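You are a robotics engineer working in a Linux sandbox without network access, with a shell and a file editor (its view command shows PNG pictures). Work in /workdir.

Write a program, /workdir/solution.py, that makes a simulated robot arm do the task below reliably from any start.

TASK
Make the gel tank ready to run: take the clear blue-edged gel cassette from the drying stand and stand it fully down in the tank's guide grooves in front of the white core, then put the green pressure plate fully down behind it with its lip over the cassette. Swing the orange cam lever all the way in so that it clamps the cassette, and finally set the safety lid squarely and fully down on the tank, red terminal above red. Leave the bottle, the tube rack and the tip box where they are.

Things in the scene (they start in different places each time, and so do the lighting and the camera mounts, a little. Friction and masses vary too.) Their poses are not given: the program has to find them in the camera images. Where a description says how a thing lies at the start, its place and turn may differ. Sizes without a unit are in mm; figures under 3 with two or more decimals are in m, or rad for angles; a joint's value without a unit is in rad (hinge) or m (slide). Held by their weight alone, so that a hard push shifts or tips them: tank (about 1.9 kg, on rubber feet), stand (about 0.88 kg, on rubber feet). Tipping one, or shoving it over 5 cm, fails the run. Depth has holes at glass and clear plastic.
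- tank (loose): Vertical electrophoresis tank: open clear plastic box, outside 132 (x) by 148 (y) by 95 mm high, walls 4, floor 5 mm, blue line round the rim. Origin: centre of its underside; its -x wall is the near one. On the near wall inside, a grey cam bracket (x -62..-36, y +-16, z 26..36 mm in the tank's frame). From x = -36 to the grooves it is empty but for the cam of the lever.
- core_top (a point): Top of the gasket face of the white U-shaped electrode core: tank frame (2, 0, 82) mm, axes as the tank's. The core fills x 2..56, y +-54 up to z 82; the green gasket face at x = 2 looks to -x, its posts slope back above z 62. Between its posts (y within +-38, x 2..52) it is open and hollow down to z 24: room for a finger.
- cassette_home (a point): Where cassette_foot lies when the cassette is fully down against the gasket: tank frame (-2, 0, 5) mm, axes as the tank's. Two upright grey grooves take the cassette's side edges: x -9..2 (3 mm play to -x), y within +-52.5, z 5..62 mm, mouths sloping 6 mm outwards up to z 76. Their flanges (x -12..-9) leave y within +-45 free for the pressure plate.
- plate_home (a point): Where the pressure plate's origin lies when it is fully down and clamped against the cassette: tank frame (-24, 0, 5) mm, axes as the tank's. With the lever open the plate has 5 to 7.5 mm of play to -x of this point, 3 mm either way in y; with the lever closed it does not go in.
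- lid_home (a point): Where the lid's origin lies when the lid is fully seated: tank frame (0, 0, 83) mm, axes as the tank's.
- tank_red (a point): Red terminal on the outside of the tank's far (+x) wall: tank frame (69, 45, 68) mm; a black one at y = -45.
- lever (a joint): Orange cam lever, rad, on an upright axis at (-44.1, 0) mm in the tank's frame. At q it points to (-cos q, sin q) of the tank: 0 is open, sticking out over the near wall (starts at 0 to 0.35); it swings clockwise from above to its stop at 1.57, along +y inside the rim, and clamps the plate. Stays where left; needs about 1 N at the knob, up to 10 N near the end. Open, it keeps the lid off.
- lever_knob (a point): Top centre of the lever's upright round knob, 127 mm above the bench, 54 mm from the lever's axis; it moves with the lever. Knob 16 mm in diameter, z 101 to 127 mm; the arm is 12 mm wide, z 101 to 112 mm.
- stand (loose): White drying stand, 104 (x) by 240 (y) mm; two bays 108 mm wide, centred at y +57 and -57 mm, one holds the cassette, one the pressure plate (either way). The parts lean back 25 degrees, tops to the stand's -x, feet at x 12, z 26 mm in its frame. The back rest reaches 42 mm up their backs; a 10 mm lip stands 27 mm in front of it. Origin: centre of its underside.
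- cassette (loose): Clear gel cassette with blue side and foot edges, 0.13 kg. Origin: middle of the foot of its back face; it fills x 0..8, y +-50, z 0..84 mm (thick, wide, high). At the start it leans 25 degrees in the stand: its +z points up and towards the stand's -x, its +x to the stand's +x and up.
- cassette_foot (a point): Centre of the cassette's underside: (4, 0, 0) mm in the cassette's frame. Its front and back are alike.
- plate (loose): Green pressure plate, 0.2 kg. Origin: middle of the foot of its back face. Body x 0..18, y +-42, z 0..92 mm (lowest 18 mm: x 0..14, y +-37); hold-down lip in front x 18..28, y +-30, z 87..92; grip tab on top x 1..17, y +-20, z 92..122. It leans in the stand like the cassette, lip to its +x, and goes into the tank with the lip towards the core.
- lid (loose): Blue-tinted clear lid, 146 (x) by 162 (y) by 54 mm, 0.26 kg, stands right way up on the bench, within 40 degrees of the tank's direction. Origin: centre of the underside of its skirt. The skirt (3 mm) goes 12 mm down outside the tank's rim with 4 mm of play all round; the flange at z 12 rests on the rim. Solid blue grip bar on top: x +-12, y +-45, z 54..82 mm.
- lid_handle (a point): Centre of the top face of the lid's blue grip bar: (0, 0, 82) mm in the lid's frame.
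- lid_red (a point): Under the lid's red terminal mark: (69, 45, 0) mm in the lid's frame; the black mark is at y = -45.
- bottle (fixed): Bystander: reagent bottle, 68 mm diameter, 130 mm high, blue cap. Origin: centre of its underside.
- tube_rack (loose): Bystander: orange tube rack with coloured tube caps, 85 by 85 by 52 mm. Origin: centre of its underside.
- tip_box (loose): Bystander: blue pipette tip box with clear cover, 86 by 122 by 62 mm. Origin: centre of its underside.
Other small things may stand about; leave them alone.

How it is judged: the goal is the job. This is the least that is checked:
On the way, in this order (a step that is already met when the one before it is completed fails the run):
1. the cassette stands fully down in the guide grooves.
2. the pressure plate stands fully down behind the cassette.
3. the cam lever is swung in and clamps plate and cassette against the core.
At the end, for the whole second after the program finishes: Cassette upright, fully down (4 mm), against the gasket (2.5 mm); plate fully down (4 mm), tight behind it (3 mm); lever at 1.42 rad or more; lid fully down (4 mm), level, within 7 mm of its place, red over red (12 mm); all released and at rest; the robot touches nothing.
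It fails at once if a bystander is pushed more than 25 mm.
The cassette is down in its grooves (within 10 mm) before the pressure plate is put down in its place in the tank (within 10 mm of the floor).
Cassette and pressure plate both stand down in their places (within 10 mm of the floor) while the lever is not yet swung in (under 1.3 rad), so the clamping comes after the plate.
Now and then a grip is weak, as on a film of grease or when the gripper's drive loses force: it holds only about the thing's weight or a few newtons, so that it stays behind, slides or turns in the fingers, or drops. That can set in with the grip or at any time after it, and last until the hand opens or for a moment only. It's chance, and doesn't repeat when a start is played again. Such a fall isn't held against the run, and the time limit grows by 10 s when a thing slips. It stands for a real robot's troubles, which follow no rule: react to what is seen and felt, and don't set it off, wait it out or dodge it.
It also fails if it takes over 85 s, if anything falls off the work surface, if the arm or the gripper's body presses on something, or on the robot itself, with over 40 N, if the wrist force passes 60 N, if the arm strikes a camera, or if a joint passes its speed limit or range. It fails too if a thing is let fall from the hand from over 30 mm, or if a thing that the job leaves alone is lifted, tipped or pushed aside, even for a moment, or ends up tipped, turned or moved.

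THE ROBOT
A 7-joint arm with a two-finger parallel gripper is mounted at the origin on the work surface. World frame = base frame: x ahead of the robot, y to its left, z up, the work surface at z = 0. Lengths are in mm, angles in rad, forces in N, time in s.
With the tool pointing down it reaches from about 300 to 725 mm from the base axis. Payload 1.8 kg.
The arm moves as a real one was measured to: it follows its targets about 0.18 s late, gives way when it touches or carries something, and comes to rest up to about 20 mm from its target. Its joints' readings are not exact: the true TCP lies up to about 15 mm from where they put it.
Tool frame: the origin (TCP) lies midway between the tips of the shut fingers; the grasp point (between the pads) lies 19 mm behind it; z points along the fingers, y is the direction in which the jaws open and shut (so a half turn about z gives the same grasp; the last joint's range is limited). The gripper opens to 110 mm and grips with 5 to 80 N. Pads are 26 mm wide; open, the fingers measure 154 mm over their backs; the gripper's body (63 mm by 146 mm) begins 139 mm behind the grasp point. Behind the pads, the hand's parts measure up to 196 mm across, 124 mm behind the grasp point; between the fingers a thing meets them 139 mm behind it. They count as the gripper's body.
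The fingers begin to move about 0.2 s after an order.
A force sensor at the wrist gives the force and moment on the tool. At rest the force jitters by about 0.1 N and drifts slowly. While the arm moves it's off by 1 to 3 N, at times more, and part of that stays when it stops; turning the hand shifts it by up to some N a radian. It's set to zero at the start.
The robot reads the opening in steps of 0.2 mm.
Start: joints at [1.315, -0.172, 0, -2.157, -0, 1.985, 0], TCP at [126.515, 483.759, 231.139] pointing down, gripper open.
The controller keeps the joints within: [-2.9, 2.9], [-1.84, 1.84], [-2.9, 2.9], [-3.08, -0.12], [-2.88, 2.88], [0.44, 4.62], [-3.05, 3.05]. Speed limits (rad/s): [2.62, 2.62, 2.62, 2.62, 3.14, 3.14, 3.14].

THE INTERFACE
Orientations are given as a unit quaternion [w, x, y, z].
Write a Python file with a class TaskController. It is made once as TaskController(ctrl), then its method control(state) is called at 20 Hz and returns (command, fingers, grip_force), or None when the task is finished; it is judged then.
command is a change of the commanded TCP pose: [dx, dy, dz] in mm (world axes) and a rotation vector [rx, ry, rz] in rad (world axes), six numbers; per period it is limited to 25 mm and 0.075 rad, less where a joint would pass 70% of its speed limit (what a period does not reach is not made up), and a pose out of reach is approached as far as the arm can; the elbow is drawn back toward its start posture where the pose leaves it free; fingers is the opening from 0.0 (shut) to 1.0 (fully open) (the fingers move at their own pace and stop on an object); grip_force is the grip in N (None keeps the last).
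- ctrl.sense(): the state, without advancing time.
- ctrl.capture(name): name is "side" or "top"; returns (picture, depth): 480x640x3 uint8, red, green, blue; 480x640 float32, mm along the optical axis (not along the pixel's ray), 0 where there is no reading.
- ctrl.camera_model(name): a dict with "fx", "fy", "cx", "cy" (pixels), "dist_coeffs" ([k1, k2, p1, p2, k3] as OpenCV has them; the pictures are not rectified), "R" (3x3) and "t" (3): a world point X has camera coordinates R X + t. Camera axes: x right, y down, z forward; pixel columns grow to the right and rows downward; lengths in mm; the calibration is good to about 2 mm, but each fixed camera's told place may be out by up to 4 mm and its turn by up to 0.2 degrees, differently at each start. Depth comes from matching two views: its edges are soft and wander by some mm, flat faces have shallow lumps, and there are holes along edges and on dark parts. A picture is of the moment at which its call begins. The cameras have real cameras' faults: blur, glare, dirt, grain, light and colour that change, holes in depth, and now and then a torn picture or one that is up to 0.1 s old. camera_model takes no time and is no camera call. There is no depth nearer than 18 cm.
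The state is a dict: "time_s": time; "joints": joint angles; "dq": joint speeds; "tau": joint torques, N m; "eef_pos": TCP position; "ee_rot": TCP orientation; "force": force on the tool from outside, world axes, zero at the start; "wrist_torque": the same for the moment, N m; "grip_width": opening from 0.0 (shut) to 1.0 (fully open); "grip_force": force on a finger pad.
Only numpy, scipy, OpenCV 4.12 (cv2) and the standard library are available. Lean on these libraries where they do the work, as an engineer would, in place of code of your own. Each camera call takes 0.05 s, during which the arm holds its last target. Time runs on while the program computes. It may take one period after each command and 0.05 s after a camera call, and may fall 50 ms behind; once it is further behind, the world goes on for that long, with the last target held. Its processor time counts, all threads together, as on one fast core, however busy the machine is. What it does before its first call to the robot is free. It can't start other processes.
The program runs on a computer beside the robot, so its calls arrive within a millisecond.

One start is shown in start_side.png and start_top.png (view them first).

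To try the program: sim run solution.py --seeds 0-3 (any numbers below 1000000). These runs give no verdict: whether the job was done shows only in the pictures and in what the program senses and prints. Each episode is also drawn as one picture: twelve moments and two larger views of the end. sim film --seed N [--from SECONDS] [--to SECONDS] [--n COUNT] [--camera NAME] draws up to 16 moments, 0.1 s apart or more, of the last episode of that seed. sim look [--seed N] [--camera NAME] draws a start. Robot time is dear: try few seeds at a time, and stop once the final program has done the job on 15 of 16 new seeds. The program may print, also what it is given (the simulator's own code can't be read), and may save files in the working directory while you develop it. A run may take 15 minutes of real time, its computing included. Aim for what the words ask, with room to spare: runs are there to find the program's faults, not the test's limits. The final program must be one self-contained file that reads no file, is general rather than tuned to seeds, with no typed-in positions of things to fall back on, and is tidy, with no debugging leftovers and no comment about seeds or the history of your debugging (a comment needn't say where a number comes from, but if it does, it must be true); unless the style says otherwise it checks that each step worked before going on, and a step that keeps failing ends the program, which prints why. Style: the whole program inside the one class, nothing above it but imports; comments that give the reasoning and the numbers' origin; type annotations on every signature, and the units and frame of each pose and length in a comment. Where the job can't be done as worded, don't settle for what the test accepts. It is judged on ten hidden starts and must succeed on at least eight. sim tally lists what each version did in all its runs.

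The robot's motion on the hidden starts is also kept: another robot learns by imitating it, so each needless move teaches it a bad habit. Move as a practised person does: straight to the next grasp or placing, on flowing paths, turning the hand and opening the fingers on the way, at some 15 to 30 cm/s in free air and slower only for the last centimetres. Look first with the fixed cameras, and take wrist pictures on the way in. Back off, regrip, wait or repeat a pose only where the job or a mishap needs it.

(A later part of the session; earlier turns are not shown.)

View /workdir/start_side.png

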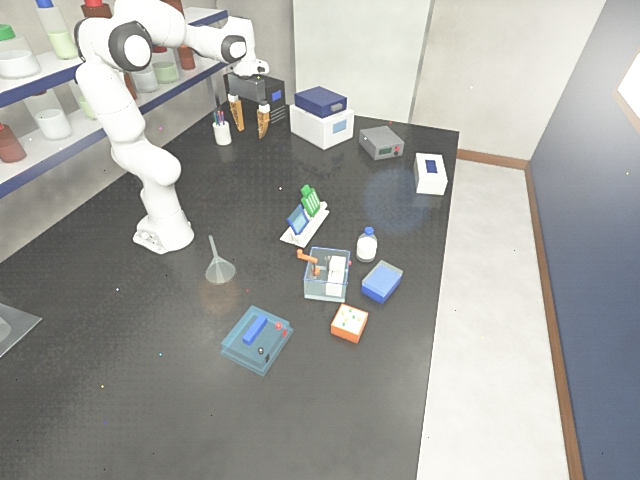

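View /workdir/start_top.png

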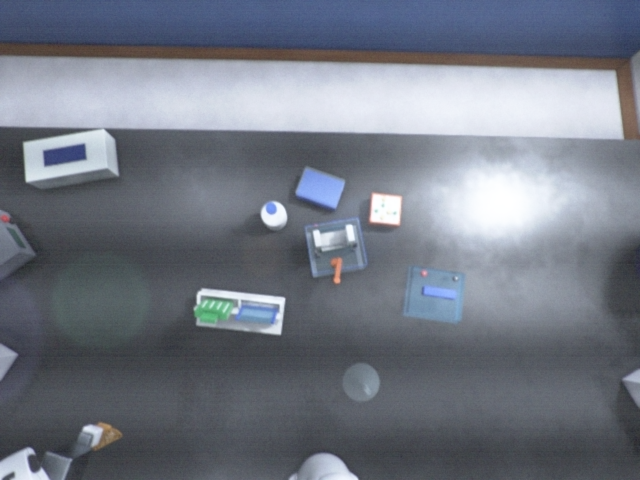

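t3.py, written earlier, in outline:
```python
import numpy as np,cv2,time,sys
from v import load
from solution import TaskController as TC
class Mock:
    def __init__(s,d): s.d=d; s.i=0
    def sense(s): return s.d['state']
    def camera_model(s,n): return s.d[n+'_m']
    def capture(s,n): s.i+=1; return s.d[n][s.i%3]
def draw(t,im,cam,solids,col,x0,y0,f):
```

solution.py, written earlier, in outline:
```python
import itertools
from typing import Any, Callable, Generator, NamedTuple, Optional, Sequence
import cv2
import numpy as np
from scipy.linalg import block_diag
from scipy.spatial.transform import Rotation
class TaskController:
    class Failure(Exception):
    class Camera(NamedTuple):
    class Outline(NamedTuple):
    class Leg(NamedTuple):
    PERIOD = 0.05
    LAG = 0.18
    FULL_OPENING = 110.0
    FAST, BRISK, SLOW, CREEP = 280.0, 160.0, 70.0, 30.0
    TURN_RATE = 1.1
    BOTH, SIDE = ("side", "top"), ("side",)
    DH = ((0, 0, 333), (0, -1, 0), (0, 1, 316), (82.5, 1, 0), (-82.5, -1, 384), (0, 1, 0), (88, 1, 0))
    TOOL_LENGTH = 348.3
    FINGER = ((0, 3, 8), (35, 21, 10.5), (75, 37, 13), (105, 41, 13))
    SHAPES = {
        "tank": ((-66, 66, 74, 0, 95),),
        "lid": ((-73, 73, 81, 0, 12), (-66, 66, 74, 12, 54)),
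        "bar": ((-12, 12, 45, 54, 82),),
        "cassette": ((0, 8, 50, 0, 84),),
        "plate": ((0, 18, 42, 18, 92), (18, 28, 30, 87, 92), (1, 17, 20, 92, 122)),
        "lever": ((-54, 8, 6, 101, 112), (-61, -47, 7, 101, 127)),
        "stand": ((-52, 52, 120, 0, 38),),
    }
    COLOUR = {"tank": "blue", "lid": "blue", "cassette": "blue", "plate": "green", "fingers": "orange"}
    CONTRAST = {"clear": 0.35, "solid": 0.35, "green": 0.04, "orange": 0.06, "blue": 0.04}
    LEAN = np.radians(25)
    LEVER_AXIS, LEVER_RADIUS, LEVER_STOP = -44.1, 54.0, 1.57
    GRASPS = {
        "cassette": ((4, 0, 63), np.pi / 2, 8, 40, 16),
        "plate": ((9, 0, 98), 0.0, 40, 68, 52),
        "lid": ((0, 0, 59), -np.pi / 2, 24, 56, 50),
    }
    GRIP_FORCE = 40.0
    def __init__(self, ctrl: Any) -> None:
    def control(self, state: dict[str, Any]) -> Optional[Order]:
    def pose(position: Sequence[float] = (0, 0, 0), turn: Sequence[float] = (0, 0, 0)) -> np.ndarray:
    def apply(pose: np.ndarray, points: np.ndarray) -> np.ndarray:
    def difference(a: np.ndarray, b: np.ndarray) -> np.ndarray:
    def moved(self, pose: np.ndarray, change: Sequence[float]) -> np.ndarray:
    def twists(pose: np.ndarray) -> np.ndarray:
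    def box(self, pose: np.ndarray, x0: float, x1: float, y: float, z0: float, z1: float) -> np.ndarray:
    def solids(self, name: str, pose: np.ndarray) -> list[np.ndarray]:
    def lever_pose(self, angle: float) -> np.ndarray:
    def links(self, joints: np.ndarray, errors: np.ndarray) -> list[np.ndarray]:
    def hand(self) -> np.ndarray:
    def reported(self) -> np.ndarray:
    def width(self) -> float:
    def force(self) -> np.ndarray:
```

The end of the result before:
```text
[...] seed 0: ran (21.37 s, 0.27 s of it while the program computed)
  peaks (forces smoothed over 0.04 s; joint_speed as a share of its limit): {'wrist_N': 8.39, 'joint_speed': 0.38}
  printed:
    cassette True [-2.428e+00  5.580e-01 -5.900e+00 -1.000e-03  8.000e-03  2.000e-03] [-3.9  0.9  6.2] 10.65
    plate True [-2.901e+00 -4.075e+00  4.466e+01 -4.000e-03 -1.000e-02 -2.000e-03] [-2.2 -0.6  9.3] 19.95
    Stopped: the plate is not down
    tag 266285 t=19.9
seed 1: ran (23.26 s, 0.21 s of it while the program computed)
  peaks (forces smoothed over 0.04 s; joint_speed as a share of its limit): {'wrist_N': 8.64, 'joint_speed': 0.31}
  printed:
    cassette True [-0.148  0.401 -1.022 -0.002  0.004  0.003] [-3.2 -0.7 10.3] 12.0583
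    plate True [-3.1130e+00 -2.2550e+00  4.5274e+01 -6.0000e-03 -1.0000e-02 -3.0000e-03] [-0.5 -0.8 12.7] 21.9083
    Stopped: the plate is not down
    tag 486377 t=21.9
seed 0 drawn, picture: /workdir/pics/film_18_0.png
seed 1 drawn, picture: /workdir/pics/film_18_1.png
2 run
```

```bash
cd /workdir; cat > an.py <<'E'
import pickle,sys,glob,numpy as np,cv2
from solution import TaskController as TC
from t3 import crop
np.set_printoptions(precision=1,suppress=True,linewidth=220)
def run(tag):
    d=pickle.load(open(f'runs/{tag}/log.pkl','rb')); t=TC(None); t.cameras={k:TC.Camera(*v) for k,v in d['cams'].items()}; t.things=d['things']; return d,t
def shots(tag): return sum((pickle.load(open(f,'rb')) for f in sorted(glob.glob(f'runs/{tag}/s*.pkl'))),[])
if __name__=='__main__':
  d,t=run(sys.argv[1]); mode=sys.argv[2]
  if mode=='log':
    a,b,k=map(float,sys.argv[3:6]); Ti=np.linalg.inv(t.things['tank'])
    for l in [l for l in d['log'] if a<=l['st']['time_s']<=b][::int(k)]:
        g=l['in_hand'] if l['held'] else np.eye(4); H=Ti@l['hand']@g; G=Ti@l['target']@g; e=t.difference(H,G)
        print('%.2f'%l['st']['time_s'],(l['held'] or '-')[:3],H[:3,3],'err',e[:3],np.degrees(e[3:]),'trim',l['trim'][:3],'F',Ti[:3,:3]@(l['st']['force']-l['tare']),'w %.1f g %.1f'%(l['st']['grip_width']*110,l['st']['grip_force']),'cpu %d'%(l['cpu']*1e3))
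  if mode=='tr':
    for x in d['tr']: print('%.2f'%x[0],x[1],x[2],'%.2f %.1f'%x[3:5],x[5][:7]*1e3,x[5][7:13],x[5][13:]*1e3)
    print(d['errors'][:7]*1e3,d['errors'][7:])
  if mode=='im':
    a,b,k=map(float,sys.argv[3:6]); ims=[]
    for s in [s for s in shots(sys.argv[1]) if a<=s['state']['time_s']<=b][::int(k)]:
        t.state=s['state']; F=t.links(s['state']['joints'],s['errors']); S=t.fingers(F[7])+(t.solids(s['held'],F[7]@s['in_hand']) if s['held'] else [])
        im=crop(t,s['rgb'],s['cam'],t.apply(F[7],[0,0,10 if s['held'] else -20]),S,48,4,t.arm_solids(F) if len(sys.argv)>6 else ()); cv2.putText(im,'%.2f'%s['state']['time_s'],(5,20),0,.6,(0,255,0),2); ims.append(im)
    ims+=[ims[0]*0]*(-len(ims)%5); cv2.imwrite('a.png',np.vstack([np.hstack(ims[i:i+5]) for i in range(0,len(ims),5)]))
E
python3 an.py 266285 tr; python3 an.py 266285 log 3.5 20 3; python3 an.py 266285 im 1 20 2 1
```

View /workdir/a.png

```text
0.00 side fingers 0.81 2.3 [ 4.9 -2.   4.2 -1.2  5.4 -2.6  0.1] [-0.6 -0.3  0.3  0.   0.   0. ] [0. 0. 0.]
3.70 side fingers 0.88 2.3 [-0.7  1.8 -1.3  0.2  3.1 -1.5  5.4] [ 0.2  0.3 -0.6  0.   0.   0. ] [0. 0. 0.]
3.80 top fingers 0.88 0.7 [ 1.7 -1.3 -2.6 -1.6  0.  -3.5  0.7] [0.6 0.6 0.2 0.  0.  0. ] [0. 0. 0.]
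3.90 side fingers 0.96 1.6 [-0.1  2.  -0.1  0.5  1.5 -0.1  3.4] [ 0.2  0.4 -0.4  0.   0.   0. ] [0. 0. 0.]
4.00 top fingers 0.86 0.4 [ 0.6 -1.  -0.7 -0.2 -0.3 -1.9 -0. ] [ 0.4  0.  -0.   0.   0.   0. ] [0. 0. 0.]
4.10 side fingers 0.96 1.5 [ 0.   2.2 -0.1  0.4  1.1  0.2  2.3] [ 0.   0.4 -0.2  0.   0.   0. ] [0. 0. 0.]
4.20 top fingers nan 0.0 [0. 0. 0. 0. 0. 0. 0.] [0. 0. 0. 0. 0. 0.] [0. 0. 0.]
4.30 side fingers 0.96 1.5 [-0.2  2.1  0.   0.2  1.2  0.6  2.1] [-0.   0.4 -0.   0.   0.   0. ] [0. 0. 0.]
5.90 side fingers 1.00 3.2 [-0.   1.6 -0.3 -0.6  1.2  1.7  0.5] [-0.1  0.   0.3  0.5  0.   0.4] [0.  1.4 0. ]
5.90 side cassette 1.00 2.7 [ 0.6  1.6  0.1  0.7 -0.2  2.  -1. ] [-0.6  0.1 -0.1  0.5  0.   0.9] [-0.9 -7.8 -4.8]
6.00 top fingers nan 0.0 [0. 0. 0. 0. 0. 0. 0.] [0. 0. 0. 0. 0. 0.] [0. 0. 0.]
6.00 top cassette 1.00 2.6 [ 0.1  0.1 -0.2 -0.2 -0.1 -1.2  0. ] [ 0.3  0.   0.1  0.2 -0.  -0. ] [ 1.6  1.1 -0.9]
6.10 side fingers 1.00 3.1 [-0.1  1.5  0.1 -0.1  0.5  1.   0.9] [-0.2  0.1  0.2  0.3  0.   0.3] [-0.1  1.5 -0.1]
6.10 side cassette 1.00 1.7 [ 0.3  0.4 -0.1  0.3 -0.   0.8 -0.8] [-0.2  0.1 -0.1  0.3  0.   0.2] [-0.7  0.5 -2.6]
6.20 top fingers nan 0.0 [0. 0. 0. 0. 0. 0. 0.] [0. 0. 0. 0. 0. 0.] [0. 0. 0.]
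6.20 top cassette 1.00 1.9 [ 0.2 -0.4 -0.3  0.1 -0.1 -0.3  0. ] [ 0.2 -0.1  0.2 -0.1  0.   0.1] [ 0.7 -0.5  0.6]
7.60 side fingers 1.00 2.2 [ 0.3 -0.2 -0.1  0.4 -0.1 -0.9  0.3] [-0.2  0.1  0.2 -0.1  0.   0.1] [-0.1 -0.3 -0.1]
7.60 side cassette 0.93 1.6 [ 0.2  1.3 -0.4  0.4  1.5  1.2 -1.6] [ 0.   0.4 -0.   0.3  0.   0.2] [ 0.5  1.2 -2. ]
7.70 side fingers 1.00 1.4 [ 0.2  0.2 -0.1  0.2 -0.1 -0.3  0.3] [-0.1  0.1  0.2  0.   0.   0.2] [-0.1  0.2 -0.1]
7.70 side cassette 0.93 1.1 [ 0.1  0.3 -0.2  0.3  0.9 -0.2 -1. ] [0.1 0.2 0.  0.1 0.  0. ] [ 0.6 -0.7 -1. ]
7.80 side fingers 1.00 2.1 [ 0.4  0.2 -0.4  0.4  0.2 -0.5 -0.1] [-0.1  0.3  0.2 -0.   0.   0.2] [-0.1  0.1 -0.1]
7.80 side cassette 0.93 1.0 [ 0.1  0.  -0.2  0.2  0.5 -0.1 -0.5] [ 0.   0.1 -0.   0.1  0.  -0.1] [ 0.1 -0.9 -0.5]
7.90 side fingers 1.00 2.6 [ 0.2  0.5 -0.1  0.3  0.1 -0.5  0.4] [ 0.   0.2  0.2 -0.   0.   0.2] [-0.2  0.3 -0.2]
7.90 side cassette 0.93 0.9 [-0.   0.2 -0.1  0.1  0.5  0.1 -0.2] [ 0.   0.1  0.   0.1  0.  -0. ] [0.3 0.2 0.3]
8.00 side fingers 1.00 2.9 [ 0.2  0.5 -0.1  0.3  0.  -0.4  0.4] [-0.1  0.2  0.2  0.   0.   0.2] [-0.2  0.4 -0.2]
8.00 side cassette 0.93 0.8 [ 0.   0.  -0.   0.   0.   0.  -0.2] [ 0.   0.  -0.   0.1  0.   0. ] [ 0.1 -1.2 -0.4]
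8.10 side fingers 0.88 3.2 [ 0.1  0.5  0.   0.3  0.  -0.3  0.5] [-0.   0.2  0.1  0.   0.   0.1] [-0.2  0.4 -0.2]
8.10 side cassette 0.93 0.7 [-0.   0.1 -0.  -0.   0.1  0.1 -0.1] [0.1 0.  0.  0.1 0.  0. ] [ 0.4 -1.1 -0.1]
8.20 side fingers 1.00 2.6 [ 0.1  0.5  0.   0.2 -0.  -0.3  0.5] [-0.   0.2  0.1  0.   0.   0.1] [-0.2  0.4 -0.2]
8.20 side cassette 0.93 0.6 [-0.1  0.2  0.1 -0.   0.2 -0.1 -0.1] [ 0.1 -0.   0.   0.   0.   0. ] [ 0.5 -0.9 -0. ]
8.30 side fingers 1.00 2.3 [ 0.   0.4  0.1  0.2 -0.  -0.4  0.5] [ 0.   0.2  0.1 -0.   0.   0.1] [-0.2  0.3 -0.2]
8.30 side cassette 0.86 0.3 [-0.1  0.2  0.1 -0.   0.2 -0.1  0. ] [0. 0. 0. 0. 0. 0.] [ 0.4 -0.4  0.3]
8.40 side fingers 1.00 2.3 [ 0.1  0.4  0.1  0.2 -0.  -0.3  0.5] [ 0.   0.2  0.1 -0.   0.   0.1] [-0.2  0.4 -0.2]
8.40 side cassette 0.86 0.8 [-0.2  0.3  0.2 -0.   0.4 -0.1 -0.2] [ 0.1 -0.   0.1  0.1  0.   0.1] [ 0.8 -0.7 -0.1]
8.50 side fingers 1.00 2.0 [ 0.1  0.5  0.1  0.2 -0.  -0.2  0.6] [-0.   0.1  0.1  0.   0.   0.1] [-0.2  0.4 -0.2]
8.50 side cassette 0.93 0.7 [-0.2  0.2  0.2 -0.1  0.3 -0.1 -0.1] [ 0.1 -0.   0.1  0.   0.   0.1] [ 0.6 -0.8 -0.1]
8.60 side fingers 1.00 1.9 [ 0.1  0.4  0.1  0.2 -0.  -0.3  0.6] [0.  0.1 0.1 0.  0.  0. ] [-0.2  0.4 -0.2]
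8.60 side cassette 0.93 0.4 [-0.1  0.2  0.1 -0.1  0.2 -0.1 -0. ] [ 0.1 -0.   0.1  0.   0.   0.1] [ 0.5 -1.1  0.1]
13.55 side fingers 0.93 1.3 [-0.2 -0.2  0.   0.1 -0.4  1.3 -1.7] [-1.2 -0.3 -0.7 -0.  -0.  -0.1] [ 0.9 -0.2  1.3]
13.65 top fingers 0.89 3.7 [ 0.9 -2.8 -1.2 -0.4 -1.4 -0.9 -2.1] [ 1.8 -1.6  0.9 -0.1 -0.  -0.1] [ 0.8 -1.5  1.1]
13.75 side fingers 0.93 0.8 [-0.1 -0.2  0.2  0.2 -0.3  0.3 -1.2] [-0.3  0.1 -0.5 -0.1 -0.  -0.1] [ 0.4 -0.2  1. ]
13.85 top fingers 0.80 2.4 [-0.1 -0.5  0.4  0.5 -0.6  0.1 -1.3] [-0.1  0.3 -0.8 -0.2 -0.  -0.1] [ 0.6 -0.2  1.4]
13.95 side fingers 0.92 1.1 [-0.2 -0.3  0.2  0.1  0.2  0.1 -1.1] [-0.2 -0.  -0.4 -0.1 -0.  -0.1] [ 0.2 -0.4  0.6]
14.05 top fingers 0.71 0.8 [-0.2 -0.7  0.1  0.1  0.1 -0.1 -0.9] [ 0.  -0.  -0.4 -0.1  0.  -0.1] [ 0.2 -0.6  0.4]
15.75 side fingers 1.00 2.3 [-0.2 -0.3 -0.1 -0.4  0.6  0.3 -1.1] [-0.2 -0.   0.2  0.2  0.   0.3] [ 0.  -0.3  0. ]
15.75 side plate 0.72 9.8 [ 0.6 -0.5 -0.8 -0.2 -0.4  0.3 -0.6] [ 0.2 -0.1 -0.1  0.8  0.1  2. ] [-0.5 27.  -6.4]
15.85 top fingers 1.00 1.0 [-0.3 -0.8 -0.1 -0.1 -0.  -0.5 -0.3] [ 0.3 -0.2 -0.1 -0.2 -0.   0.1] [ 0.1 -0.2 -0. ]
15.85 top plate 1.00 7.0 [-0.2 -0.1  0.2  0.2 -0.1 -0.4 -0.1] [-0.1 -0.  -0.1 -0.4 -0.  -0.3] [  0.8 -21.5  -1.4]
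15.95 side fingers 1.00 1.8 [-0.2 -0.3  0.1 -0.   0.2 -0.  -0.6] [-0.2  0.  -0.1  0.1 -0.   0.1] [ 0.1 -0.2  0.1]
15.95 side plate 0.74 2.6 [ 0.2  0.  -0.1  0.1  0.  -0.1 -0.6] [-0.   0.  -0.1 -0.2 -0.   0.1] [ 0.5 11.7 -5.3]
16.05 top fingers 1.00 0.6 [-0.2 -0.2  0.2  0.   0.2  0.  -0.2] [ 0.1  0.  -0.2 -0.1 -0.  -0.1] [ 0.1 -0.4 -0. ]
16.05 top plate 1.00 5.6 [-0.3 -0.4  0.3  0.2 -0.4 -0.4  0.3] [-0.1 -0.1 -0.2  0.1  0.  -0.3] [  0.4 -12.2  -0.8]
17.90 side fingers 1.00 2.9 [-0.1  0.  -0.  -0.1  0.4  0.6 -0.8] [ 0.4  0.3 -0.3 -0.  -0.  -0.1] [ 0.1 -0.3  0.1]
17.90 side plate 0.88 2.3 [-0.4 -0.2  0.2 -0.5 -0.1  0.5 -0.6] [ 0.4 -0.  -0.3  0.  -0.   0.2] [ 0.1  2.1 -3.7]
18.00 side fingers 1.00 2.0 [ 0.1 -0.1  0.1  0.1  0.2  0.2 -0.5] [-0.2  0.1 -0.2 -0.  -0.  -0. ] [ 0.  -0.3  0.2]
18.00 side plate 0.87 4.3 [-1.  -0.8  0.6 -0.6 -0.3 -0.2 -0.4] [ 0.3 -0.3 -0.5  0.   0.   0.4] [-0.1 -0.9 -2.4]
18.10 side fingers 0.91 2.7 [ 0.3  0.1 -0.2  0.2  0.3  0.3 -0.4] [-0.2  0.2  0.1 -0.   0.   0.1] [-0.  -0.4  0.1]
18.10 side plate 0.93 2.8 [-0.6 -0.6  0.4 -0.4 -0.2 -0.2 -0.3] [ 0.2 -0.2 -0.4 -0.1  0.   0.4] [ 0.3  0.1 -2. ]
18.20 side fingers 1.00 2.6 [ 0.2 -0.  -0.1  0.1  0.2  0.3 -0.4] [-0.1  0.2  0.  -0.   0.   0.1] [-0.  -0.4  0.1]
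18.20 side plate 0.87 1.7 [-0.4 -0.5  0.2 -0.3 -0.2 -0.2 -0.2] [ 0.1 -0.2 -0.2 -0.1  0.   0.3] [ 0.1 -0.4 -1.2]
18.30 side fingers 1.00 2.7 [ 0.1 -0.   0.   0.1  0.2  0.2 -0.5] [-0.1  0.1 -0.  -0.   0.   0.1] [-0.  -0.3  0.1]
18.30 side plate 0.93 0.6 [-0.1 -0.1 -0.  -0.1  0.2  0.  -0.3] [ 0.  -0.  -0.1  0.   0.   0.1] [ 0.4 -0.4 -0.8]
18.40 side fingers 1.00 2.7 [ 0.  -0.1  0.1  0.1  0.1  0.2 -0.4] [-0.1  0.1 -0.1 -0.   0.   0.1] [-0.  -0.3  0.1]
18.40 side plate 0.93 0.4 [-0.1  0.   0.  -0.   0.3  0.  -0.3] [-0. -0. -0.  0.  0.  0.] [ 0.3 -0.8 -0.3]
18.50 side fingers 1.00 2.9 [ 0.  -0.1  0.1  0.   0.1  0.2 -0.3] [-0.2  0.1 -0.  -0.   0.   0.1] [-0.  -0.3  0.1]
18.50 side plate 0.86 1.6 [-0.1 -0.1 -0.  -0.1  0.2 -0.1 -0.3] [ 0.  -0.1 -0.  -0.   0.   0.2] [ 0.2 -0.8 -0.6]
18.60 side fingers 0.91 2.1 [-0.  -0.   0.1  0.   0.1  0.1 -0.4] [-0.1  0.  -0.1  0.   0.   0. ] [-0.  -0.2  0.2]
18.60 side plate 1.00 1.4 [ 0.  -0.1 -0.2 -0.1  0.2 -0.1 -0.3] [ 0.1 -0.1 -0.1 -0.   0.   0.2] [ 0.2 -0.9 -0.7]
[ 6.2  5.8 -1.5  1.2 17.3 -7.  -3.5] [ 0.8  2.8 -3.2]
3.50 - [  14.1 -231.1  165.1] err [-38.7  32.7   6.2] [ 2.3  0.7 -0.3] trim [  9.5 -16.6  -0.6] F [ 0.6  0.5 -1. ] w 40.1 g 0.0 cpu 0
3.65 - [  41.1 -257.4  158.7] err [-20.1  10.4   8.3] [2.3 0.1 0.3] trim [ 11.9 -18.3  -0.3] F [-0.1 -0.7 -0.4] w 40.1 g 0.0 cpu 1
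3.90 - [  64.4 -273.9  143.7] err [-5.3 -8.5 12.3] [ 1.6  0.2 -0.2] trim [ 13.2 -15.4  -1.1] F [ 0.3  0.  -0.4] w 40.1 g 0.0 cpu 14
4.20 - [  75.9 -265.8  125.9] err [-2.3 -3.  13.6] [ 0.4  0.3 -0. ] trim [ 11.8 -11.9  -4.3] F [0.3 0.5 0.4] w 40.1 g 0.0 cpu 10
4.45 - [  82.6 -261.5  108.4] err [-1.3 -0.4  8.8] [-0.3  0.3 -0.1] trim [  9.7 -11.8  -5.5] F [0.  0.8 0.2] w 40.1 g 0.0 cpu 0
4.60 - [  86.2 -259.9   96. ] err [-1.8  0.1  5.4] [-0.3  0.2 -0. ] trim [  8.5 -12.2  -4.2] F [ 0.1  0.4 -0. ] w 40.1 g 0.0 cpu 0
4.75 - [  88.5 -259.1   85. ] err [-1.8  0.1 -0.5] [-0.4  0.2  0. ] trim [  7.6 -12.6  -1.4] F [-0.3 -0.5  0.1] w 40.1 g 0.0 cpu 0
4.90 - [  90.3 -259.3   78.9] err [-0.3 -0.2 -5.6] [-0.4  0.1  0. ] trim [  7.4 -12.8   2. ] F [ 0.1  0.2 -0.1] w 40.1 g 0.0 cpu 0
5.05 - [  92.2 -260.6   79.2] err [ 1.5 -1.4 -5.3] [-0.3 -0.  -0. ] trim [  7.1 -12.4   4.8] F [-0.3  0.1  0.4] w 40.1 g 0.0 cpu 0
5.20 - [  94.7 -261.6   81.7] err [ 4.1 -2.5 -2.8] [-0.2 -0.3 -0.1] trim [  5.9 -11.    6.5] F [-0.  -0.6 -0.1] w 40.1 g 0.0 cpu 0
5.35 cas [ 117.4 -251.2   28. ] err [ 6.4 -2.   0.9] [-0.  -0.6 -0.1] trim [  5.1 -10.5   6.4] F [0.3 0.4 0.4] w 5.7 g 40.0 cpu 0
5.50 cas [ 118.6 -251.    30.4] err [ 8.2 -1.6  1.9] [ 0.  -0.8 -0.1] trim [ 2.5 -9.   5.3] F [-0.4 -0.3 -0.8] w 5.7 g 40.0 cpu 0
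5.65 cas [ 118.5 -250.7   32.7] err [11.4 -0.3 -3.2] [ 0.1 -0.8 -0.1] trim [-0.2 -7.5  3.5] F [-0.1  0.  -0.3] w 5.7 g 40.0 cpu 0
5.80 cas [ 114.  -250.7   36.6] err [ 11.8   1.3 -11.2] [ 0.  -0.5 -0.1] trim [-2.3 -6.7  2.3] F [ 0.4  0.2 -0.4] w 5.7 g 40.0 cpu 0
6.00 cas [ 104.1 -255.2   47. ] err [  5.2  -2.6 -22.5] [-0.9 -0.2 -0.1] trim [-3.4 -5.7  2.3] F [-0.1  0.7  0.9] w 5.7 g 40.0 cpu 22
6.30 cas [  96.5 -261.    63.2] err [ -2.4  -8.2 -35.9] [-2.1  0.4  0.2] trim [-2.5 -2.1 10.2] F [-0.8 -0.6 -0.1] w 5.7 g 40.0 cpu 0
6.45 cas [  90.9 -257.9   74.8] err [ -7.8  -5.5 -47.7] [-1.9  1.2  0.8] trim [-0.8 -1.1 16. ] F [-0.6  0.3 -1.4] w 5.7 g 40.0 cpu 0
6.60 cas [  92.6 -253.7  102.2] err [ -1.6 -11.9 -37.7] [-0.9  0.2  1.7] trim [ 0.5 -1.  19.7] F [ 0.1 -0.4 -0.1] w 5.7 g 40.0 cpu 0
6.75 cas [  95.2 -248.6  133.9] err [ 13.9 -37.5 -11. ] [ 0.4 -3.2  3.3] trim [ 1.  -0.6 21.2] F [ 0.3 -1.2  1. ] w 5.7 g 40.0 cpu 0
6.90 cas [  88.1 -229.4  154.8] err [ 23.  -56.9   9.8] [ 1.5 -5.7  4.3] trim [ 1.1  0.6 20.5] F [-0.8 -1.1  2. ] w 5.7 g 40.0 cpu 0
7.05 cas [  71.3 -189.9  162.4] err [ 22.5 -56.   17.4] [ 2.  -6.5  4.8] trim [ 1.2  2.  18.9] F [0.2 0.1 0.5] w 5.7 g 40.0 cpu 0
7.20 cas [  50.3 -144.5  163.7] err [ 17.8 -49.3  18.7] [ 2.2 -6.6  5. ] trim [ 1.5  2.7 17.1] F [-1.   0.8 -0.4] w 5.7 g 40.0 cpu 0
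7.35 cas [  31.1 -105.1  161.5] err [ 14.9 -48.6  16.5] [ 2.1 -6.5  4.8] trim [ 2.   2.9 15.3] F [0.7 0.6 0.4] w 5.7 g 40.0 cpu 0
7.50 cas [ 14.5 -70.4 158.6] err [ 13.2 -49.5  14.2] [ 1.7 -6.   4.3] trim [ 2.8  3.4 13.8] F [-0.2 -0.  -0.3] w 5.7 g 40.0 cpu 0
7.70 cas [ -3.9 -24.3 154.6] err [  3.6 -24.3  18.9] [ 0.9 -3.1  2.4] trim [ 4.7  5.7 10.5] F [-0.3  1.2 -0.7] w 5.7 g 40.0 cpu 19
8.00 cas [ -9.6   7.2 139.6] err [-2.1  7.2 18.9] [-0.4  0.2  0.3] trim [5.6 5.1 1.4] F [ 0.  -0.3 -0.1] w 5.7 g 40.0 cpu 22
8.30 cas [-11.3   2.6 118.6] err [-3.8  2.6 12.9] [-1.3  1.9 -0.9] trim [ 6.2  0.8 -3.1] F [ 0.7 -0.6 -0.3] w 5.7 g 40.0 cpu 18
8.60 cas [ -3.6  -1.5 100. ] err [ 3.9 -1.5  9.2] [-0.9  0.9 -1.8] trim [ 3.1  1.3 -5.1] F [ 0.5 -0.8 -0.5] w 5.7 g 40.0 cpu 15
8.80 cas [-3.4 -1.7 86.7] err [ 4.1 -1.7  3.3] [-0.5  0.2 -1.6] trim [ 0.6  2.7 -4.1] F [ 0.3 -0.2 -0.3] w 5.7 g 40.0 cpu 0
8.95 cas [-5.6 -0.6 77.3] err [ 1.9 -0.6  1.4] [-0.1 -0.  -0.8] trim [-0.5  3.2 -1.4] F [-1.  -1.1 -0.7] w 5.7 g 40.0 cpu 0
9.10 cas [-8.4 -0.1 70.9] err [-0.9 -0.1  3. ] [ 0.1 -0.1 -0.1] trim [-0.5  3.2  1.5] F [-0.5 -0.5 -0.4] w 5.7 g 40.0 cpu 0
9.25 cas [-9.9  0.2 67.4] err [-2.6  0.2  8.9] [ 0.2 -0.1  0.2] trim [0.2 3.  3. ] F [-0.1 -0.3  0.1] w 5.7 g 40.0 cpu 0
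9.40 cas [-10.5   0.4  63.9] err [-3.5  0.4 15.9] [ 0.4 -0.2  0.3] trim [1.3 2.7 2.4] F [-0.4 -0.5  0.6] w 5.7 g 40.0 cpu 1
9.55 cas [-10.5   0.3  57.3] err [-3.8  0.3 19.8] [ 0.4 -0.4  0.2] trim [2.7 2.3 0.1] F [-0.1 -0.3  0.1] w 5.7 g 40.0 cpu 0
9.70 cas [-9.7  0.1 46. ] err [-3.3  0.1 19. ] [ 0.4 -0.3  0.1] trim [ 3.9  2.1 -2.5] F [-0.  -0.   0.1] w 5.7 g 40.0 cpu 0
9.85 cas [-8.4  0.2 32.1] err [-2.2  0.2 14.9] [ 0.2 -0.2  0.1] trim [ 4.8  1.8 -4.1] F [-0.2 -0.1  0.4] w 5.7 g 40.0 cpu 0
10.00 cas [-8.2  0.2 18.3] err [-2.2  0.2  8. ] [-0.   0.1  0.1] trim [ 5.4  1.4 -4.3] F [-0.8  0.7 -0.5] w 5.7 g 40.0 cpu 1
10.15 cas [-8.4  0.2  7.5] err [-2.4  0.2  2. ] [-0.2  0.3  0.1] trim [ 6.   0.9 -3.1] F [-1.1  0.7 -0.6] w 5.7 g 40.0 cpu 0
10.30 cas [-8.5  0.2  1.5] err [-2.5  0.2  0.5] [-0.2  0.5  0.1] trim [ 6.7  0.5 -1. ] F [-1.3 -0.1  0.3] w 5.7 g 40.0 cpu 1
10.45 cas [-8.4  0.4 -0.8] err [-2.3  0.4  2.6] [-0.1  0.4  0.1] trim [7.4 0.  0.6] F [-3.   0.1  3.5] w 5.7 g 40.0 cpu 0
10.60 cas [-8.4  0.5 -0.8] err [-2.   0.6  5.5] [-0.1  0.4  0.1] trim [ 8.2 -0.4  0.5] F [-3.6 -0.2  5.5] w 5.7 g 40.0 cpu 0
10.75 - [-4.  -4.9 64. ] err [ 0.   0.3 -0.1] [ 0.1 -0.  -0. ] trim [ 8.2 -0.4  0.5] F [-5.1 -0.9  7.7] w 5.7 g 40.0 cpu 0
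10.90 - [-3.5 -4.8 64.1] err [ 0.6  0.4 -0.1] [ 0.1 -0.1 -0. ] trim [ 8.2 -0.4  0.5] F [-0.  -0.3  0.7] w 11.7 g 0.0 cpu 0
11.05 - [-0.3 -5.3 64.7] err [ 3.8 -0.1 -0.4] [ 0.3 -0.5 -0.2] trim [ 6.9 -0.1  0.3] F [0.1 0.  0.8] w 15.9 g 0.1 cpu 1
11.20 - [-0.2 -5.2 64.7] err [  3.8  -0.  -10.2] [ 0.3 -0.5 -0.2] trim [5.3 0.4 0.1] F [-0.3 -0.2  0.3] w 15.9 g 0.1 cpu 0
11.35 - [-0.4 -4.4 64.9] err [  3.6   0.8 -31.2] [ 0.4 -0.5 -0.2] trim [4.2 0.5 1.1] F [-0.3 -0.2 -0.3] w 15.9 g 0.0 cpu 0
11.50 - [-0.3 -2.7 72.4] err [  3.8   2.5 -47.8] [ 0.5 -0.5 -0. ] trim [3.3 0.3 4.5] F [-0.  -0.1 -1.8] w 15.9 g 0.0 cpu 0
11.65 - [-0.6 -0.5 95.3] err [  3.5   4.7 -48.9] [ 0.7 -0.2  0.1] trim [ 2.5 -0.2  8.8] F [0.6 0.1 1.1] w 15.9 g 0.0 cpu 0
11.80 - [ -0.7   1.3 127.2] err [  3.    8.  -40.1] [ 1.  -0.1  0.4] trim [ 1.5 -1.1 12. ] F [-0.2  0.2  1. ] w 15.9 g 0.0 cpu 0
11.95 - [ -1.7   1.6 158.6] err [ -1.5  24.  -24. ] [0.5 0.5 3.4] trim [ 0.7 -2.3 13.6] F [1.1 0.4 0.2] w 15.9 g 0.0 cpu 0
12.10 - [  0.1  -5.  182.7] err [-7.6 53.4 -3.7] [-1.1  1.5  9.5] trim [ 0.1 -3.8 13.7] F [-0.4  1.5  0.4] w 15.9 g 0.0 cpu 0
12.25 - [ 10.1 -31.7 196.2] err [-6.7 67.6  8.6] [-2.9  2.2 13.1] trim [-0.6 -5.4 12.9] F [-0.   2.2  0.4] w 41.8 g 0.0 cpu 0
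12.40 - [ 21.5 -80.3 199.3] err [-4.4 60.1 10.5] [-4.2  3.  13.8] trim [-1.3 -6.6 11.7] F [-1.  -0.6 -0.9] w 66.7 g 0.0 cpu 0
12.55 - [  31.1 -130.4  197.7] err [-3.9 50.9  7.7] [-4.4  3.2 13.5] trim [-2.  -6.8 10.7] F [ 0.1 -0.3  0.6] w 67.9 g 0.0 cpu 0
12.70 - [  37.6 -174.6  196.3] err [-6.5 47.8  5.2] [-4.2  3.2 13.1] trim [-2.4 -6.6 10. ] F [ 0.3 -2.5 -0.4] w 67.9 g 0.0 cpu 0
12.85 - [  43.8 -214.4  196.3] err [-9.4 48.9  4.1] [-4.   3.  12.7] trim [-2.4 -6.4  9.4] F [-0.3 -0.4 -0.1] w 67.9 g 0.0 cpu 0
13.00 - [  50.7 -253.5  197.1] err [-11.6  50.8   3.7] [-3.7  2.7 12.4] trim [-2.3 -6.6  8.9] F [ 1.  -1.1 -0.2] w 67.9 g 0.0 cpu 1
13.15 - [  56.7 -292.   200. ] err [-14.6  52.7   5.6] [-3.4  2.3 12. ] trim [-2.  -7.   8.3] F [ 1.  -0.4 -0.2] w 67.9 g 0.0 cpu 0
13.30 - [  62.4 -330.   203.7] err [-16.6  43.6  11.2] [-2.4  1.3  9.6] trim [-1.3 -7.9  7.1] F [ 1.1 -0.1 -0.4] w 67.9 g 0.0 cpu 0
13.45 - [  66.4 -364.2  202. ] err [-17.8  16.6  16.9] [-0.7 -0.2  4.1] trim [  1.2 -10.3   4.6] F [-1.  -0.   1.3] w 67.9 g 0.0 cpu 0
13.65 - [  74.  -388.1  193.2] err [-17.3  -9.2  23.9] [ 0.4 -1.  -0.4] trim [  7.1 -11.    0.9] F [-0.4 -0.4 -0.4] w 67.9 g 0.0 cpu 12
13.95 - [  88.9 -384.1  169.7] err [-11.   -7.7  19.4] [ 0.5 -0.3 -1.6] trim [14.9 -7.6 -5.9] F [-0.4  0.   0.2] w 67.9 g 0.0 cpu 15
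14.20 - [ 101.3 -375.6  147.8] err [-4.2 -0.8 10.1] [ 0.6  0.4 -2. ] trim [16.4 -7.  -8.5] F [ 0.4  0.3 -0.2] w 67.9 g 0.0 cpu 0
14.35 - [ 108.5 -371.1  134.8] err [-1.3  2.4  6.6] [ 0.4  0.4 -1.3] trim [15.2 -7.8 -7.7] F [ 0.5  0.2 -0.2] w 67.9 g 0.0 cpu 0
14.50 - [ 113.4 -369.5  122.8] err [0.4 3.  1.9] [ 0.1  0.5 -0.5] trim [13.1 -9.1 -5.2] F [0.2 0.6 0.2] w 67.9 g 0.0 cpu 0
14.65 - [ 115.9 -370.8  114.4] err [ 1.9  1.4 -4.2] [-0.1  0.5 -0.1] trim [11.2 -9.8 -2. ] F [-0.1 -0.4 -0.1] w 67.9 g 0.0 cpu 0
14.80 - [ 117.4 -372.4  113.1] err [ 3.3 -0.1 -5.4] [-0.1  0.3  0.1] trim [ 9.7 -9.5  1. ] F [-0.6  0.1  0.7] w 67.9 g 0.8 cpu 0
14.95 - [ 117.6 -374.5  113.8] err [ 3.5 -2.3 -4.7] [-0.2  0.2  0.1] trim [ 8.4 -8.4  3.2] F [ 0.4 -0.6 -0.8] w 67.9 g 0.0 cpu 0
15.10 - [ 117.5 -375.6  113.9] err [ 3.4 -3.4 -4.7] [-0.1  0.1 -0. ] trim [ 7.6 -7.3  4.6] F [ 0.5 -0.2 -0.6] w 59.0 g 0.0 cpu 0
15.25 pla [ 147.2 -366.5   25.9] err [ 3.8 -3.  -4.7] [-0.  0.  0.] trim [ 6.7 -6.1  5.9] F [ 0.5 -0.1 -2.3] w 37.6 g 40.0 cpu 0
15.40 pla [ 147.3 -366.1   25.8] err [ 5.2 -2.2 -7.6] [ 0.  0. -0.] trim [ 5.3 -4.5  8. ] F [-0.2 -0.2 -0.6] w 37.6 g 40.0 cpu 0
15.55 pla [ 147.7 -365.9   26.5] err [  9.8  -0.7 -16.5] [ 0.1 -0.  -0. ] trim [ 3.8 -3.1 10.1] F [ 0.2 -0.3 -1.8] w 37.6 g 40.0 cpu 0
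15.70 pla [ 149.  -367.7   32.3] err [ 15.8  -1.2 -23.2] [-0.3 -0.4  0.3] trim [ 1.4 -1.6 12.8] F [ 0.3  0.3 -0.8] w 37.6 g 40.0 cpu 0
15.95 pla [ 145.  -371.6   54.5] err [ 13.2  -4.7 -28.3] [-0.7 -1.5  1.5] trim [-3.2  1.5 17.6] F [-0.3  0.2 -0.4] w 37.6 g 40.0 cpu 18
16.20 pla [ 134.  -369.    82.6] err [  2.9  -1.9 -27.6] [-0.5 -0.5  1.3] trim [-5.1  3.5 22.4] F [-0.1 -0.5 -0.7] w 37.6 g 40.0 cpu 1
16.35 pla [ 127.8 -364.5  103.1] err [ -2.8   1.  -30.1] [-0.  -0.1  0.8] trim [-4.7  3.3 23.9] F [-0.1 -0.1 -0.3] w 37.6 g 40.0 cpu 0
16.50 pla [ 125.7 -361.   130.3] err [  1.9 -11.3 -17. ] [ 0.5 -1.2  1.1] trim [-3.8  2.1 24. ] F [0.1 0.3 0.7] w 37.6 g 40.0 cpu 0
16.65 pla [ 123.4 -355.7  153.7] err [ 14.4 -40.4   3.7] [ 0.8 -3.2  2. ] trim [-3.1  1.7 23.1] F [ 0.3 -1.2  1.1] w 37.6 g 40.0 cpu 0
16.80 pla [ 115.5 -334.3  164. ] err [ 23.1 -57.5  14. ] [ 1.  -4.   2.4] trim [-2.9  2.7 21.9] F [ 0.4 -0.1  0.4] w 37.6 g 40.0 cpu 0
16.95 pla [ 104.1 -295.2  165.8] err [ 28.2 -57.   15.8] [ 1.2 -3.8  2.6] trim [-3.2  4.2 20.3] F [ 0.6 -0.2 -0.4] w 37.6 g 40.0 cpu 0
17.10 pla [  87.7 -249.8  163.6] err [ 28.5 -50.2  13.6] [ 1.4 -3.6  2.8] trim [-3.9  5.2 18.9] F [0.6 1.4 0.5] w 37.6 g 40.0 cpu 0
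17.25 pla [  68.2 -206.7  161.6] err [ 25.5 -45.7  11.6] [ 1.5 -3.4  2.9] trim [-4.6  5.6 17.6] F [-0.4  0.4  0.1] w 37.6 g 40.0 cpu 0
17.40 pla [  47.9 -167.3  159.8] err [ 21.8 -44.8   9.8] [ 1.4 -3.4  2.8] trim [-5.   5.8 16.6] F [-0.6  0.3 -0.4] w 37.6 g 40.0 cpu 0
17.55 pla [  26.2 -129.8  156. ] err [ 16.6 -45.9   6. ] [ 1.3 -3.4  2.6] trim [-4.9  5.8 15.8] F [-0.1  1.  -1.6] w 37.6 g 40.0 cpu 0
17.70 pla [  4.6 -93.7 155.5] err [ 11.6 -48.3   5.6] [ 1.  -3.6  2.5] trim [-4.2  5.9 15.3] F [-1.3 -0.9  0.1] w 37.6 g 40.0 cpu 0
17.85 pla [-14.8 -57.7 158.1] err [  5.9 -44.4   9.4] [ 0.6 -3.5  2.1] trim [-2.9  6.1 14.5] F [0.3 0.6 0. ] w 37.6 g 40.0 cpu 1
18.10 pla [-34.2  -5.3 154.7] err [-7.6 -5.2 18.9] [ 0.1 -1.3  0.8] trim [2.9 6.2 9. ] F [-0.5  0.2  0.4] w 37.6 g 40.0 cpu 18
18.40 pla [-36.8   6.8 137.5] err [-10.1   6.8  16.5] [-0.1  1.  -0.1] trim [ 8.8 -1.   0.5] F [ 0.5 -0.2  0.3] w 37.6 g 40.0 cpu 15
18.70 pla [-28.7   1.3 116.9] err [-2.   1.3  8.3] [-0.2  1.8 -0.4] trim [10.5 -3.8 -2.2] F [ 1.2 -0.7 -0.1] w 37.6 g 40.0 cpu 0
18.85 pla [-21.5   1.3 108.3] err [5.1 1.3 7.1] [ 0.1  1.1 -0.5] trim [ 8.2 -3.7 -2.4] F [ 0.6 -0.2 -0. ] w 37.6 g 40.0 cpu 0
19.00 pla [-19.4   2.   97.9] err [7.1 2.  4.1] [ 0.2  0.4 -0.2] trim [ 4.8 -3.5 -0.9] F [ 0.5 -1.3 -0.2] w 37.6 g 40.0 cpu 0
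19.15 pla [-22.    2.8  88.4] err [4.5 2.8 2.7] [0.1 0.3 0.1] trim [ 2.2 -4.   1.7] F [ 0.2 -1.   0. ] w 37.6 g 40.0 cpu 0
19.30 pla [-24.6   2.7  81.5] err [1.9 2.7 5.2] [0.1 0.2 0.2] trim [ 0.7 -4.8  4.2] F [-0.3 -0.6 -0. ] w 37.6 g 40.0 cpu 0
19.45 pla [-25.9   1.3  75.8] err [ 0.6  1.3 10. ] [-0.   0.1  0.1] trim [ 0.1 -5.4  5.6] F [-0.2 -0.2  0.4] w 37.6 g 40.0 cpu 0
19.60 pla [-26.5  -0.6  69.1] err [-0.  -0.6 13.8] [-0.1 -0.1  0. ] trim [ 0.1 -5.6  5.6] F [ 0.7 -0.1 -0.1] w 37.6 g 40.0 cpu 0
19.75 pla [-27.7  -2.5  61.2] err [-1.2 -2.5 16.4] [-0.1 -0.4 -0.1] trim [ 0.7 -5.1  4.4] F [ 0.  -0.9  0.3] w 37.6 g 40.0 cpu 0
19.90 pla [-29.2  -4.   52.7] err [-2.7 -4.  18.3] [-0.2 -0.6 -0.1] trim [ 2.  -4.3  2.5] F [-0.6 -1.1  0.3] w 37.6 g 40.0 cpu 0
```

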